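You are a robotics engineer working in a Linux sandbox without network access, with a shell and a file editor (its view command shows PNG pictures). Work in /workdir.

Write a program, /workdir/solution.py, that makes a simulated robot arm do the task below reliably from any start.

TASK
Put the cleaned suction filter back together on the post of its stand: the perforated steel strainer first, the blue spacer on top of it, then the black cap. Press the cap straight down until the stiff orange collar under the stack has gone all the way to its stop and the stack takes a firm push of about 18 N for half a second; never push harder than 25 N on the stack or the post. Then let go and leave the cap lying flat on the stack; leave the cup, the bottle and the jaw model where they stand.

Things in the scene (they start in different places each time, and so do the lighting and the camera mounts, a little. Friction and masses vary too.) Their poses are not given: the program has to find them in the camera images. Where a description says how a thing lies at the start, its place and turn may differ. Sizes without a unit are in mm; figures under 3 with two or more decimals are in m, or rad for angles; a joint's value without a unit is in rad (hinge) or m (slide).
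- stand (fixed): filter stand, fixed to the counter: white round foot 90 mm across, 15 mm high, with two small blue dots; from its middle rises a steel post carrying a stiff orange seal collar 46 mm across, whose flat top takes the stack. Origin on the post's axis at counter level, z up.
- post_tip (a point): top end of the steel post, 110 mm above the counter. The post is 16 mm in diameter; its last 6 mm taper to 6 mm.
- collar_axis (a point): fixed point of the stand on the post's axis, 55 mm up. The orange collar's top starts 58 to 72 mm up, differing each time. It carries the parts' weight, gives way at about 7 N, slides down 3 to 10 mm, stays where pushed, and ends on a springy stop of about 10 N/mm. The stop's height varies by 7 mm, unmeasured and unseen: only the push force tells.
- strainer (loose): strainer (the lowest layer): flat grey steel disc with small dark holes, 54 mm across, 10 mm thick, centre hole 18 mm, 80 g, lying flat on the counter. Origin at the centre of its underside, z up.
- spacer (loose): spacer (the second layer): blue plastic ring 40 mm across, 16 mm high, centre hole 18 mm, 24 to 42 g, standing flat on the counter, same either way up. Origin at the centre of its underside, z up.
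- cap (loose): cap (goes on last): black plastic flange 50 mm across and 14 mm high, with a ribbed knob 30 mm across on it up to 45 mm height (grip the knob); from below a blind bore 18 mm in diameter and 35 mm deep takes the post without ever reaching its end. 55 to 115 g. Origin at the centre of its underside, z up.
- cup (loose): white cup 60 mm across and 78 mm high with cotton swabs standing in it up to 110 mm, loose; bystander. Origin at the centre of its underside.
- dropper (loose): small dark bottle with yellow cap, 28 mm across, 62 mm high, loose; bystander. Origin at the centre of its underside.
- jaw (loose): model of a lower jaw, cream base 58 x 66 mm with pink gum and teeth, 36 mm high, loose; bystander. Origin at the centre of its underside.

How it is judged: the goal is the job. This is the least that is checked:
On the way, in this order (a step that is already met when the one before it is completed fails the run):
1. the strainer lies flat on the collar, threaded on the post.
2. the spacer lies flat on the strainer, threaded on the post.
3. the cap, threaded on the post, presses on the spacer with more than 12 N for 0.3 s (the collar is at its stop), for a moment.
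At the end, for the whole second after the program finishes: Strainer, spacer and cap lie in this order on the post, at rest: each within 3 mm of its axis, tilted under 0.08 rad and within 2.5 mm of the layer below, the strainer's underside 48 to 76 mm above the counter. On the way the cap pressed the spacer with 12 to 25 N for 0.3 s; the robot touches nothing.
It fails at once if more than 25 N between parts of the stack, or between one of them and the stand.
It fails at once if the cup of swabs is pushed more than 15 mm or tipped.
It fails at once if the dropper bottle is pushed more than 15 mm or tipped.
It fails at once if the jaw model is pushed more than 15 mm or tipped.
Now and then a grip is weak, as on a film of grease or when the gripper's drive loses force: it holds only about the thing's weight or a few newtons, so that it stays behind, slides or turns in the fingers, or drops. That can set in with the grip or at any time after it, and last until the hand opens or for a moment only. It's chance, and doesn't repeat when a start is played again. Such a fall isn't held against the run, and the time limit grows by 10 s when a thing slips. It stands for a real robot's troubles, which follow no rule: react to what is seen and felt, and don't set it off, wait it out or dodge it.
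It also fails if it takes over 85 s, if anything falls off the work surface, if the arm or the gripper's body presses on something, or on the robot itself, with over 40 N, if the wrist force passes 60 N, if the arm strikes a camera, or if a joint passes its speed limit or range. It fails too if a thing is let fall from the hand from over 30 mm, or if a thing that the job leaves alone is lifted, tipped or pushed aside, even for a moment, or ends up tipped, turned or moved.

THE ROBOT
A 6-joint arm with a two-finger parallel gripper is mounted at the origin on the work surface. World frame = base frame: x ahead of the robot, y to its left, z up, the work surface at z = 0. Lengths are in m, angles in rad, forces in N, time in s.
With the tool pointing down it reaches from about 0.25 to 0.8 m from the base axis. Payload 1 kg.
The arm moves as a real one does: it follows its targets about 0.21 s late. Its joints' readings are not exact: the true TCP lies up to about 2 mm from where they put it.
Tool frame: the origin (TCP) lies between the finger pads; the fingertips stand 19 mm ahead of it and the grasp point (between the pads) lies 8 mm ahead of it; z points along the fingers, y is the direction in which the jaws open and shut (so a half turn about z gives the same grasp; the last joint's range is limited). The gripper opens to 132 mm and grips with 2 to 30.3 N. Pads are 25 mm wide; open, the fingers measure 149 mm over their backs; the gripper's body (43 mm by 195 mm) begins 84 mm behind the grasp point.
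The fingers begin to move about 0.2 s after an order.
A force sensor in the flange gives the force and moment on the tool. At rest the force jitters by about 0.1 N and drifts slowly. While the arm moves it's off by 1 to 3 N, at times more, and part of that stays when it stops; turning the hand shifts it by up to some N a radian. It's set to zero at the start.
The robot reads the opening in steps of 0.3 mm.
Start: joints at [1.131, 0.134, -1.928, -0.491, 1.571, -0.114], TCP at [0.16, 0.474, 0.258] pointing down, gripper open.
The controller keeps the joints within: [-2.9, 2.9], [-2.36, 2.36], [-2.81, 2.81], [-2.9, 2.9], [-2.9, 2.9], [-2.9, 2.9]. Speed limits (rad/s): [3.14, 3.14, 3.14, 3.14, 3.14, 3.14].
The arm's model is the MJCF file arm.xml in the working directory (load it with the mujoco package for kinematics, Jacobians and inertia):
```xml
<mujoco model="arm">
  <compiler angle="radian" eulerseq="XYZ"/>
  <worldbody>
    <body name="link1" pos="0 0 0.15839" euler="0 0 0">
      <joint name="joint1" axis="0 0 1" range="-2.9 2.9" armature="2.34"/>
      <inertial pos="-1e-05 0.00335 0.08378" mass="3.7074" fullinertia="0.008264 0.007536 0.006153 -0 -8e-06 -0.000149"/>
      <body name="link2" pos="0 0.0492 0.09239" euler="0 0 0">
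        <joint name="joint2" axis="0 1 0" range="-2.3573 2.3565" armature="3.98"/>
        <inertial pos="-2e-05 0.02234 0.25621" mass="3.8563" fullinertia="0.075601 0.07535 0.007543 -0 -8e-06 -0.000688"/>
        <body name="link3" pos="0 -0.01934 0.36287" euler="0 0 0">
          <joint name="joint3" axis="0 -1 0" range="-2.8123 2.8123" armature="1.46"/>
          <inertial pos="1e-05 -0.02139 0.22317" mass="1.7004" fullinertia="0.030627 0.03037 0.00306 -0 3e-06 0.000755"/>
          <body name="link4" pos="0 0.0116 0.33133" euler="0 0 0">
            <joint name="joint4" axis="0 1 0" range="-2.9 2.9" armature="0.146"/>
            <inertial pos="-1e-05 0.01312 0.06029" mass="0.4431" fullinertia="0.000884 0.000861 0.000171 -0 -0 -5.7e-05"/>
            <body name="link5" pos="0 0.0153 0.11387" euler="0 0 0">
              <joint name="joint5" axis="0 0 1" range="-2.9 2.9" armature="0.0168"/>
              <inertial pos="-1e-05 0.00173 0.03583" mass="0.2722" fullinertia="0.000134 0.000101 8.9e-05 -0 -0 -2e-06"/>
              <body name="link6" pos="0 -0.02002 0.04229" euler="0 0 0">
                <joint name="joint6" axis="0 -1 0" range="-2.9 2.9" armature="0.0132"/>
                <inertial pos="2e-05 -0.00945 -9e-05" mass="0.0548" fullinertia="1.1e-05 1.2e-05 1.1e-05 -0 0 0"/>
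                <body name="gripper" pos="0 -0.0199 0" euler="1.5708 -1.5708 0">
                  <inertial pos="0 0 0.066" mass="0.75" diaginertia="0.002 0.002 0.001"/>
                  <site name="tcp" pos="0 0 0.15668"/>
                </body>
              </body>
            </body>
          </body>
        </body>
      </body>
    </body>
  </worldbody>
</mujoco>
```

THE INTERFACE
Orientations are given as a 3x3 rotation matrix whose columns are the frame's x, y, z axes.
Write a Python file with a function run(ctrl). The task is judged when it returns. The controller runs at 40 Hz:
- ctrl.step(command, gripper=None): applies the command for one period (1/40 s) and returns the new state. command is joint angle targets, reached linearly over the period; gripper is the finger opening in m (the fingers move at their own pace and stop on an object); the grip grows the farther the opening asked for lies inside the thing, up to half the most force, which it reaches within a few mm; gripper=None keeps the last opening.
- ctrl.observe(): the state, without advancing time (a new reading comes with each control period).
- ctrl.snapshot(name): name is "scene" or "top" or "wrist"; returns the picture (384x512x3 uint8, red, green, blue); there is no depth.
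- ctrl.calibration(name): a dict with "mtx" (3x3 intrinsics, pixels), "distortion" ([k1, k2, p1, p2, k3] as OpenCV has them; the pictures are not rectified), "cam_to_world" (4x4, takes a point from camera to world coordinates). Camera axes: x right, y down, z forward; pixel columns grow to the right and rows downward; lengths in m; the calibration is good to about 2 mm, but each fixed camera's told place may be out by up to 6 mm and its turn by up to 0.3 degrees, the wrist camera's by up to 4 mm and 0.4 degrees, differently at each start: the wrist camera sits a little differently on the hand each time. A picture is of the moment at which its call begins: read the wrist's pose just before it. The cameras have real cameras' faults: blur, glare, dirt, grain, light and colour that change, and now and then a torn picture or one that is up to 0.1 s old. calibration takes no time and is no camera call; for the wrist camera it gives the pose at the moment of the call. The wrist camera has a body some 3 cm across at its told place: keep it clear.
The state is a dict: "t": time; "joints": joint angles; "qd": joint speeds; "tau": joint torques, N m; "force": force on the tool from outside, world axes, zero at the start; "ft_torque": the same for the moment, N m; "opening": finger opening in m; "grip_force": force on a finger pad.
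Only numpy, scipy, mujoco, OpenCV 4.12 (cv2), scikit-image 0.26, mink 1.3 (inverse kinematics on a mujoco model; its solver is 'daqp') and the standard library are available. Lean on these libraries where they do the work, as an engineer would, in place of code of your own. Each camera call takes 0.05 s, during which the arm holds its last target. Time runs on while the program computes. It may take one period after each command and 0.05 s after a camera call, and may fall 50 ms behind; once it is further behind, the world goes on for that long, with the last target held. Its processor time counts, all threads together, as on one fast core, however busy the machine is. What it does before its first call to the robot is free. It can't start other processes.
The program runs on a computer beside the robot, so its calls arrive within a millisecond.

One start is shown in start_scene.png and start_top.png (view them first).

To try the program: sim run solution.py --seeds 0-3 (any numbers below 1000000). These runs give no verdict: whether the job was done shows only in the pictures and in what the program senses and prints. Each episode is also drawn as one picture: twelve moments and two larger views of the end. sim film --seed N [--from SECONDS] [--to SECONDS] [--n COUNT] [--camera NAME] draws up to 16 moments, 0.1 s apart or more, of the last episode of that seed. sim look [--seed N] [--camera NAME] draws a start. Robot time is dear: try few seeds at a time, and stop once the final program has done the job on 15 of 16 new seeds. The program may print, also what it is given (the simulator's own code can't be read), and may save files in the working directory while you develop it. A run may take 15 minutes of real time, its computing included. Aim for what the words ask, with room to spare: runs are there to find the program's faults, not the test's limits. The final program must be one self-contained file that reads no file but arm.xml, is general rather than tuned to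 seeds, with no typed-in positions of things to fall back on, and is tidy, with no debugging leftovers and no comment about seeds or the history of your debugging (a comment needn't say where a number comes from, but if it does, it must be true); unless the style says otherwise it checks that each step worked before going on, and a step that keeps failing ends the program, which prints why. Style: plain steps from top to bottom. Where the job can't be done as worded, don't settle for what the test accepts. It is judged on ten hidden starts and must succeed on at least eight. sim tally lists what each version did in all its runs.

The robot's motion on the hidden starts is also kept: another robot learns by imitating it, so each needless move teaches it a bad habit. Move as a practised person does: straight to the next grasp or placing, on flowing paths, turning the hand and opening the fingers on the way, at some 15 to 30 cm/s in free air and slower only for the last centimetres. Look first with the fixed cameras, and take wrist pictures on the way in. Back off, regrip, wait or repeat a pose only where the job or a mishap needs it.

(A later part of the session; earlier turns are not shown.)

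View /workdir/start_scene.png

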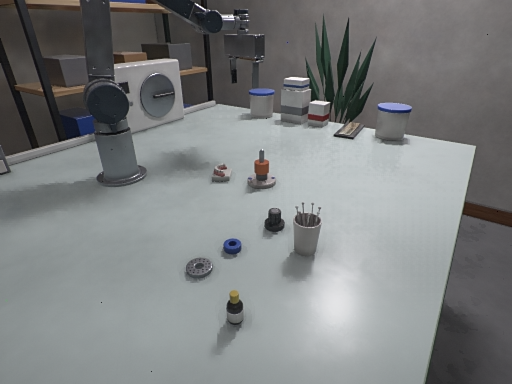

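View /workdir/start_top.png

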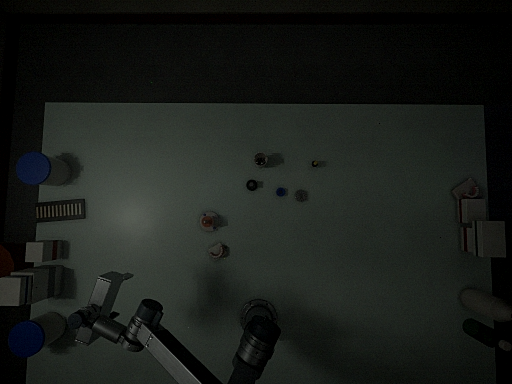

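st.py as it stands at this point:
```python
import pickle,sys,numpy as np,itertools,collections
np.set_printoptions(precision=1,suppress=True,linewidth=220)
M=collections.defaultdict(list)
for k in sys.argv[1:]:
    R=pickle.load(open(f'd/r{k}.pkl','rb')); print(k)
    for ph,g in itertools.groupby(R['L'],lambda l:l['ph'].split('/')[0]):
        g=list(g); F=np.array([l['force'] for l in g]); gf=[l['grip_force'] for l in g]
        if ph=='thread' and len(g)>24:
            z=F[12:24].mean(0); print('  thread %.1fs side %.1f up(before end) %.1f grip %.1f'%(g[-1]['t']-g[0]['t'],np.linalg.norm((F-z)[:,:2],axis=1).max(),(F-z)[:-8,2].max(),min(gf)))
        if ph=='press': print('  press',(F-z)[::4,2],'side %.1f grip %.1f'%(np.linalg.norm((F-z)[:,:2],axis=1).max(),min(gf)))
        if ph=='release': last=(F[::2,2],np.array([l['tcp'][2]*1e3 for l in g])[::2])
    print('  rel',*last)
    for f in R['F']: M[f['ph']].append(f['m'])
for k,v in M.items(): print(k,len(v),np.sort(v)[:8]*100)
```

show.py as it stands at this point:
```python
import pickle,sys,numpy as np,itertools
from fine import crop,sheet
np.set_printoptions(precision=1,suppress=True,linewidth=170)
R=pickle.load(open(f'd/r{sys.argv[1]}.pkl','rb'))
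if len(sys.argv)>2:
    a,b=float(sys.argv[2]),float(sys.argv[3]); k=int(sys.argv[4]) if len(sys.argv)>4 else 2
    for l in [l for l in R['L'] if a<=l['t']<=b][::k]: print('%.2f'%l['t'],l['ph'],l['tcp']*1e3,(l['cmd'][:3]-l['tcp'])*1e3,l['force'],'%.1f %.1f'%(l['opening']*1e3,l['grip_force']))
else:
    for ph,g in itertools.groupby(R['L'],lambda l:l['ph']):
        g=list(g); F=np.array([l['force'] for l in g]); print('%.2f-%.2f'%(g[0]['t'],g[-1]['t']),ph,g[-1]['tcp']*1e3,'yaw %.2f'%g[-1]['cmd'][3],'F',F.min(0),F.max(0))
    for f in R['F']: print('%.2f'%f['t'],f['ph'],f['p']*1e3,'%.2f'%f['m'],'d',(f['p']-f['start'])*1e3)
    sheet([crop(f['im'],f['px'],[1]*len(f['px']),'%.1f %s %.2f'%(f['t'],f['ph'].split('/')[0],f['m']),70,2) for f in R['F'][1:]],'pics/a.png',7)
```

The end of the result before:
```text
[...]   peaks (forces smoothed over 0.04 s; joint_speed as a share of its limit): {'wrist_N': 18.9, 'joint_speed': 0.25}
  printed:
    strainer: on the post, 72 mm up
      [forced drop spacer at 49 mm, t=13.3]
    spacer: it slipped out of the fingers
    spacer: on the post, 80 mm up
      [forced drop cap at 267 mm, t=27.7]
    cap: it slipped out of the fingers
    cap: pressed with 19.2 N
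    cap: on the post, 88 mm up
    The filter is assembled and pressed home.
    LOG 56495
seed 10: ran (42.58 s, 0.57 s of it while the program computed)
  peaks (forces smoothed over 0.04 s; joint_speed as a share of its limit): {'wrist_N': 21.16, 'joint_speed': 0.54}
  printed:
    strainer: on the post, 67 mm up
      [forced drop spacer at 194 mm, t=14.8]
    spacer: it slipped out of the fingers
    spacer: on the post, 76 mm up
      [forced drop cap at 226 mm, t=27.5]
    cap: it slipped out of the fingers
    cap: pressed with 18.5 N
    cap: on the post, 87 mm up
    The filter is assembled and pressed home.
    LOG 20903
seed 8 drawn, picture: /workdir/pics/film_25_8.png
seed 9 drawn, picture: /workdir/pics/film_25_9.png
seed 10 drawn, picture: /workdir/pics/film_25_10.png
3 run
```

```bash
cd /workdir; python st.py 72365 56495 20903; python show.py 72365 | grep yaw | tail -22; python show.py 20903 | grep yaw | tail -6;  sim film --seed 8 --from 30 --to 47 --n 16
```

```text
72365
  thread 2.5s side 1.2 up(before end) 1.2 grip 15.1
  thread 2.0s side 1.1 up(before end) 0.6 grip 15.1
  thread 1.7s side 1.4 up(before end) 0.6 grip 15.1
  press [ 5.5  5.5  5.4  5.6  5.5  5.6  5.4  5.5  5.4  5.2  5.9  5.7  5.5  5.1  8.9 11.9 14.8 16.5 16.9 17.  17.3 17.6 18.2 18.2 18.6 18.5 18.4 16.4 11.5] side 5.0 grip 15.2
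  rel [ 7.5  4.8  3.3  2.4  1.  -0.8] [119.2 119.4 119.5 119.6 118.9 117.5]
56495
  thread 2.5s side 1.1 up(before end) 0.8 grip 15.1
  thread 2.1s side 1.4 up(before end) 1.1 grip 15.1
  thread 1.6s side 4.5 up(before end) 0.7 grip 15.1
  press [ 5.9  6.4  6.5  6.3  6.7  6.7  6.4  5.8  6.2  6.4  6.1  6.4  6.3  6.1  6.1  5.9  5.9  5.8  8.2 10.9 13.  14.6 14.7 15.6 16.1 16.6 17.6 17.9 18.4 18.7 19.  19.3 19.5 19.1 16.4 13.9 11.3  8.9] side 7.1 grip 15.2
  rel [7.6 6.5 5.1 4.2 2.1 0. ] [122.2 122.3 122.4 122.5 122.2 120.4]
20903
  thread 2.4s side 1.2 up(before end) 0.9 grip 15.1
  thread 2.0s side 1.5 up(before end) 0.9 grip 15.1
  thread 1.8s side 0.8 up(before end) 0.6 grip 15.1
  press [ 4.6  4.3  4.4  6.1  5.9  5.7  5.7  5.9  6.1  6.1  5.9  8.3  9.7 11.2 12.3 13.7 13.9 15.1 15.6 16.7 17.6 18.5 19.1 20.  20.7 21.3 21.  21.2 19.9 19.2 19.1 18.8 18.8 18.8 18.7 18.6 17.6 15.8 13.7 11.8  9.7] side 6.2 grip 15.1
  rel [8.2 7.2 5.9 5.8 3.3 1.6] [120.8 120.9 120.9 121.  120.5 118.3]
calibrate_wrist_camera 3 [93.7 99.2 99.5]
reach_for/see_part 30 [65.3 65.9 66.8 66.9 67.3 67.4 67.8 69.5]
grasp/see_part 15 [65.  67.4 68.1 70.3 70.6 71.8 72.1 72.3]
carry_to_post/check_grip 27 [ 0.3  5.3  6.3  7.8 16.7 16.8 17.4 54.2]
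carry_to_post/home_in_on_post/see_stand 6 [59.9 62.4 65.3 66.7 71.7 74.1]
confirm_on_stack/is_on_stack/see_part 9 [58.4 59.5 63.2 63.3 63.4 67.9 68.1 70.6]
recover/see_how_it_lies 46 [17.2 19.3 22.8 23.1 24.6 25.4 25.8 26.2]
recover/is_on_stack/see_part 6 [17.5 20.6 24.7 28.  32.3 33. ]
21.85-22.12 release [475.8 204.7  99.5] yaw 2.44 F [ 3.1 -0.5  0.1] [5.  0.1 5.9]
22.20-25.05 reach_for [ 476.4 -206.5   41. ] yaw 1.94 F [ 1.1 -1.9 -2.3] [5.7 2.  1.2]
25.07-25.40 grasp/close_on [ 475.7 -207.    36.7] yaw 1.94 F [ 2.6 -0.6 -0.5] [3.5 0.2 0.6]
25.43-25.57 grasp [ 475.8 -207.1   36.7] yaw 1.94 F [ 2.  -0.5  1.5] [2.4 0.2 3.1]
25.60-27.80 carry_to_post [474.7 188.3 161.4] yaw 2.44 F [ 1.5 -2.6 -2.7] [6.  2.8 4.7]
27.88-28.00 carry_to_post/check_grip [475.3 201.3 161.6] yaw 2.44 F [ 4.2  0.  -0.3] [4.4 0.5 0.2]
28.02-28.32 recover/release [475.5 204.1 161.7] yaw 2.44 F [ 4.1 -0.6 -0.3] [4.7 0.5 0.2]
28.40-28.77 recover/is_on_stack [475.5 204.7 161.7] yaw 2.44 F [ 4.2 -0.5 -0.4] [4.7 0.  0.5]
28.80-31.27 recover/search_for [483.1  -9.3 161.3] yaw 2.34 F [ 3.1 -1.2 -1.8] [5.8 1.9 1. ]
31.75-34.77 recover/set_upright [495.6  -5.   33.8] yaw 0.46 F [-2.6 -2.1 -1.2] [5.  3.7 1.9]
34.80-35.10 recover/set_upright/close_on [495.4  -4.4  30. ] yaw 0.46 F [-2.1  1.2 -0.3] [-1.1  3.2  0.6]
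35.12-40.58 recover/set_upright/set_down [510.1  10.   44.9] yaw 1.14 F [-2.3 -0.6 -6.1] [1.2 3.5 2.4]
40.60-40.88 recover/set_upright/release [510.4   9.9  43. ] yaw 1.14 F [-2.5  1.  -5.5] [0.9 1.8 5. ]
40.90-44.13 recover/search_for [508.2  -2.3 160.5] yaw 1.14 F [-1.  -0.7 -6.9] [1.4 3.2 0.9]
44.26-46.43 reach_for [506.1  -3.   39.8] yaw 2.34 F [-0.5 -1.8 -1. ] [5.5 1.7 1.4]
46.46-46.78 grasp/close_on [506.3  -1.6  36.2] yaw 2.34 F [ 4.3 -0.3 -0.6] [5.  0.7 1.4]
46.81-46.96 grasp [506.4  -1.5  36.2] yaw 2.34 F [ 4.  -0.5  1.3] [ 4.4 -0.1  2.9]
46.98-48.51 carry_to_post [476.6 192.6 162.4] yaw 2.44 F [ 2.2 -1.4 -2.5] [6.3 1.5 4.2]
48.58-50.31 thread [475.8 205.  129. ] yaw 2.44 F [ 3.5 -0.8 -1.1] [5.5 1.1 4.3]
50.33-53.21 press [474.9 204.7 119.1] yaw 2.44 F [ 0.5 -3.1  4.5] [ 9.4  1.2 18.3]
53.23-53.51 release [471.5 203.8 117.3] yaw 2.44 F [ 3.7 -0.5 -0.8] [16.4  1.2  7.5]
53.58-54.33  [473.3 204.3 162.2] yaw 2.44 F [ 3.8 -1.1 -1.3] [6.1 0.8 0.5]
32.50-32.65 grasp [545.6  50.3  36.1] yaw 1.24 F [-1.4 -0.3  1.4] [-0.9 -0.   3.1]
32.67-34.25 carry_to_post [652.5 232.  163.7] yaw 1.24 F [-1.9 -1.6 -2.3] [1.3 1.4 4.4]
34.33-36.10 thread [658.2 246.4 128.5] yaw 1.24 F [-0.9 -1.1 -0.9] [0.5 0.4 3.5]
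36.12-40.15 press [657.2 245.9 120.7] yaw 1.24 F [-4.6 -2.4  3.6] [ 6.1  0.6 21. ]
40.17-40.45 release [653.8 244.9 117.9] yaw 1.24 F [-1.1 -1.3 -1.2] [11.   0.6  8.2]
40.52-41.27  [655.4 245.5 164.8] yaw 1.24 F [-1.5 -1.  -1.2] [0.2 0.5 2. ]
picture: /workdir/pics/part_0_8.png
```

View /workdir/pics/part_0_8.png

```bash
cd /workdir; python show.py 20903 36.9 40.7 4; python show.py 72365 51.5 53.7 3
```

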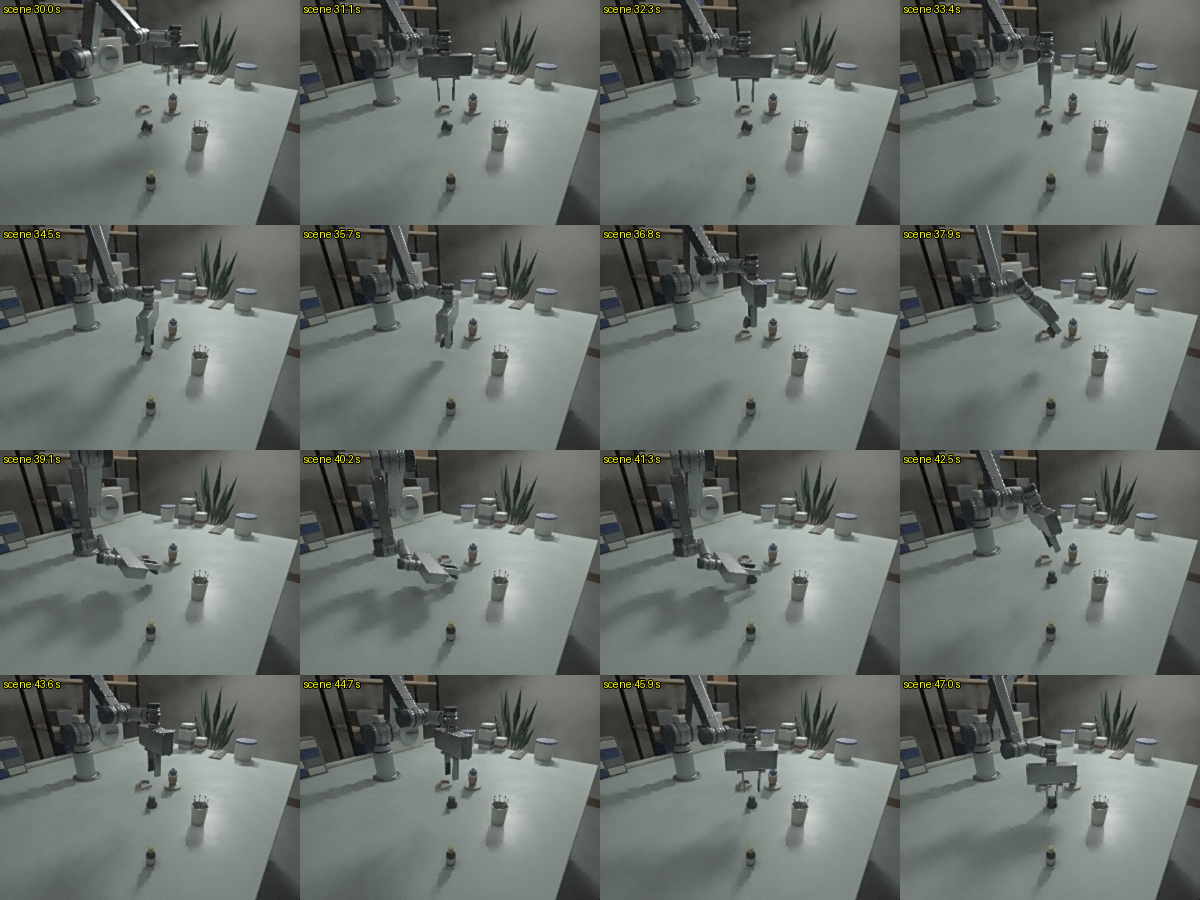

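```text
36.90 press [658.  246.3 123.7] [-0.3 -0.1 -2. ] [ 0.7 -0.3  5.3] 29.6 15.2
37.00 press [657.9 246.2 122.7] [-0.2 -0.  -1.8] [ 1.  -0.7  5.5] 29.6 15.2
37.10 press [657.8 246.2 121.8] [-0.1 -0.  -1.7] [ 1.1 -0.1  5.4] 29.6 15.1
37.20 press [657.8 246.2 121.1] [-0.2 -0.  -1.8] [ 0.3 -0.1  7. ] 29.6 15.2
37.30 press [658.  246.3 120.9] [-0.4 -0.1 -2.2] [-1.6  0.1  8.8] 29.6 15.2
37.40 press [658.2 246.4 120.7] [-0.6 -0.2 -2.6] [-1.8 -0.1 10.3] 29.6 15.2
37.50 press [658.5 246.4 120.6] [-0.9 -0.2 -2.9] [-2.8 -1.2 11.2] 29.6 15.2
37.60 press [658.6 246.4 120.4] [-1.1 -0.3 -3.1] [-3.9 -1.8 13.1] 29.6 15.2
37.70 press [658.6 246.4 120.4] [-1.4 -0.5 -3.3] [-4.1 -2.  13.5] 29.6 15.2
37.80 press [658.6 246.4 120.3] [-1.7 -0.6 -3.5] [-4.6 -2.2 14.4] 29.6 15.2
37.90 press [658.6 246.4 120.2] [-1.9 -0.7 -3.6] [-4.1 -1.9 14.9] 29.6 15.2
38.00 press [658.6 246.4 120.1] [-2.1 -0.8 -3.6] [-4.  -1.8 16. ] 29.6 15.2
38.10 press [658.6 246.4 120. ] [-2.4 -0.9 -3.6] [-4.2 -2.  16.8] 29.6 15.2
38.20 press [658.5 246.4 119.8] [-2.6 -1.  -3.5] [-4.  -2.  17.7] 29.6 15.2
38.30 press [658.5 246.4 119.7] [-2.8 -1.1 -3.4] [-3.7 -1.4 18.6] 29.6 15.2
38.40 press [658.5 246.4 119.6] [-2.9 -1.2 -3.2] [-3.4 -1.3 19.5] 29.6 15.2
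38.50 press [658.4 246.4 119.6] [-3.  -1.2 -3. ] [-3.4 -1.1 19.9] 29.6 15.2
38.60 press [658.4 246.4 119.5] [-3.2 -1.3 -2.7] [-2.8 -1.  20.6] 29.6 15.2
38.70 press [658.4 246.4 119.4] [-3.2 -1.3 -2.5] [-2.5 -1.4 20.1] 29.6 15.2
38.80 press [658.4 246.4 119.4] [-3.3 -1.3 -2.2] [-2.3 -1.  21. ] 29.6 15.2
38.90 press [658.3 246.4 119.5] [-3.2 -1.3 -2.2] [-1.3 -0.3 19.7] 29.6 15.2
39.00 press [658.2 246.3 119.6] [-3.1 -1.3 -2.1] [-0.8  0.1 19.1] 29.6 15.2
39.10 press [658.1 246.3 119.6] [-3.1 -1.3 -2.1] [-0.4 -0.4 18.8] 29.6 15.2
39.20 press [658.1 246.3 119.6] [-3.1 -1.3 -2.1] [-0.9 -0.  18.7] 29.6 15.2
39.30 press [658.1 246.3 119.7] [-3.1 -1.3 -2. ] [-0.3 -0.2 18.2] 29.6 15.2
39.40 press [658.1 246.3 119.7] [-3.1 -1.3 -2. ] [-0.5  0.2 18.2] 29.6 15.2
39.50 press [658.1 246.3 119.7] [-3.1 -1.3 -2. ] [-0.3  0.1 18.1] 29.6 15.2
39.60 press [658.1 246.3 119.7] [-3.1 -1.3 -1.7] [-0.4  0.  17.6] 29.6 15.2
39.70 press [658.1 246.3 119.7] [-3.1 -1.3 -0.8] [-0.2  0.  17.4] 29.6 15.2
39.80 press [658.1 246.3 120. ] [-3.  -1.3  0. ] [-0.1  0.3 15.8] 29.6 15.2
39.90 press [657.9 246.2 120.2] [-2.9 -1.2  0.8] [ 1.1  0.  13.6] 29.6 15.2
40.00 press [657.6 246.1 120.4] [-2.5 -1.1  1.6] [ 2.3  0.5 11.7] 29.6 15.2
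40.10 press [657.3 246.  120.6] [-2.  -0.9  2.4] [ 4.5 -0.5  9.9] 29.6 15.2
40.20 release [657.1 245.8 120.8] [-1.6 -0.7  2.7] [ 7.6 -0.1  7.6] 29.6 15.2
40.30 release [657.  245.6 121. ] [-1.5 -0.6  2.5] [10.4  0.2  6.3] 29.6 15.1
40.40 release [655.1 245.2 119.1] [ 0.4 -0.2  4.4] [-0.7 -0.2 -1.2] 34.9 0.0
40.55  [653.6 245.  118. ] [1.8 0.  5.6] [-0.5  0.2  1. ] 49.1 0.5
40.65  [653.8 245.  119.2] [1.7 0.  8.5] [-0.   0.3  0.3] 49.9 0.0
51.51 press [475.3 204.9 120.6] [-0.1 -0.  -1.6] [6.1 0.4 4.9] 30.1 15.2
51.58 press [475.3 204.9 120. ] [-0.  -0.  -1.6] [5.8 1.2 5. ] 30.1 15.2
51.66 press [475.4 204.9 119.5] [-0.1 -0.  -1.6] [6.  0.8 6. ] 30.1 15.2
51.73 press [475.6 205.  119.2] [-0.3 -0.1 -1.9] [4.6 0.2 8.5] 30.1 15.2
51.81 press [475.7 205.  118.9] [-0.4 -0.1 -2. ] [ 3.  -1.  11.1] 30.1 15.2
51.88 press [475.9 205.1 118.7] [-0.6 -0.2 -2.1] [ 2.1 -1.2 13.3] 30.1 15.2
51.96 press [476.  205.1 118.5] [-0.8 -0.3 -2.1] [ 1.2 -2.1 14.9] 30.1 15.2
52.03 press [476.1 205.1 118.4] [-1.1 -0.4 -2.1] [ 1.  -2.2 16.1] 30.1 15.2
52.11 press [476.1 205.1 118.3] [-1.3 -0.5 -2.1] [ 0.8 -3.1 16.5] 30.1 15.2
52.18 press [476.1 205.1 118.3] [-1.5 -0.7 -2.1] [ 1.3 -3.  16.5] 30.1 15.2
52.26 press [476.  205.1 118.3] [-1.6 -0.8 -2.1] [ 1.5 -2.8 17. ] 30.1 15.2
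52.33 press [476.  205.1 118.2] [-1.7 -0.9 -2.1] [ 1.4 -2.2 16.9] 30.1 15.2
52.41 press [475.9 205.1 118.2] [-1.8 -1.  -2.1] [ 1.8 -1.8 17. ] 30.1 15.2
52.48 press [475.9 205.  118.2] [-1.9 -1.1 -2.1] [ 2.  -1.1 17.5] 30.1 15.2
52.56 press [475.9 205.  118.2] [-1.9 -1.1 -2. ] [ 2.4 -0.9 18. ] 30.1 15.2
52.63 press [475.8 205.  118.1] [-2.  -1.1 -1.8] [ 2.3 -1.3 17.8] 30.1 15.2
52.71 press [475.8 205.  118.1] [-2.  -1.2 -1. ] [ 2.8 -1.1 18. ] 30.1 15.2
52.78 press [475.8 205.  118.1] [-2.  -1.2 -0.2] [ 2.7 -1.2 18.2] 30.1 15.2
52.86 press [475.8 205.  118.1] [-2.1 -1.2  0.5] [ 2.9 -1.1 18.2] 30.1 15.2
52.93 press [475.8 205.  118.1] [-2.1 -1.2  1.3] [ 2.9 -1.2 18. ] 30.1 15.2
53.01 press [475.6 205.  118.3] [-1.9 -1.2  1.9] [ 4.5 -0.2 16.8] 30.1 15.2
53.08 press [475.3 204.9 118.6] [-1.7 -1.1  2.3] [ 6.1  0.4 13.5] 30.1 15.2
53.16 press [475.1 204.8 118.9] [-1.4 -1.   2.7] [ 8.4  0.4 10.3] 30.1 15.2
53.23 release [474.8 204.7 119.2] [-1.  -0.9  3. ] [10.8 -0.1  7.5] 30.1 15.2
53.31 release [474.6 204.6 119.4] [-0.8 -0.8  2.7] [13.9 -0.5  3.9] 30.1 15.2
53.38 release [474.5 204.5 119.6] [-0.7 -0.7  2.5] [15.8 -0.2  2.4] 30.1 15.2
53.46 release [472.5 204.  118.1] [ 1.3 -0.2  4.1] [ 5.7 -0.5  0.3] 35.4 0.0
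53.58  [471.6 203.8 117.7] [2.3 0.  4.4] [4.6 0.5 0.1] 48.8 0.0
53.66  [471.8 203.8 118.7] [ 2.  -0.   4.7] [ 4.4  0.2 -0.1] 49.9 0.0
```

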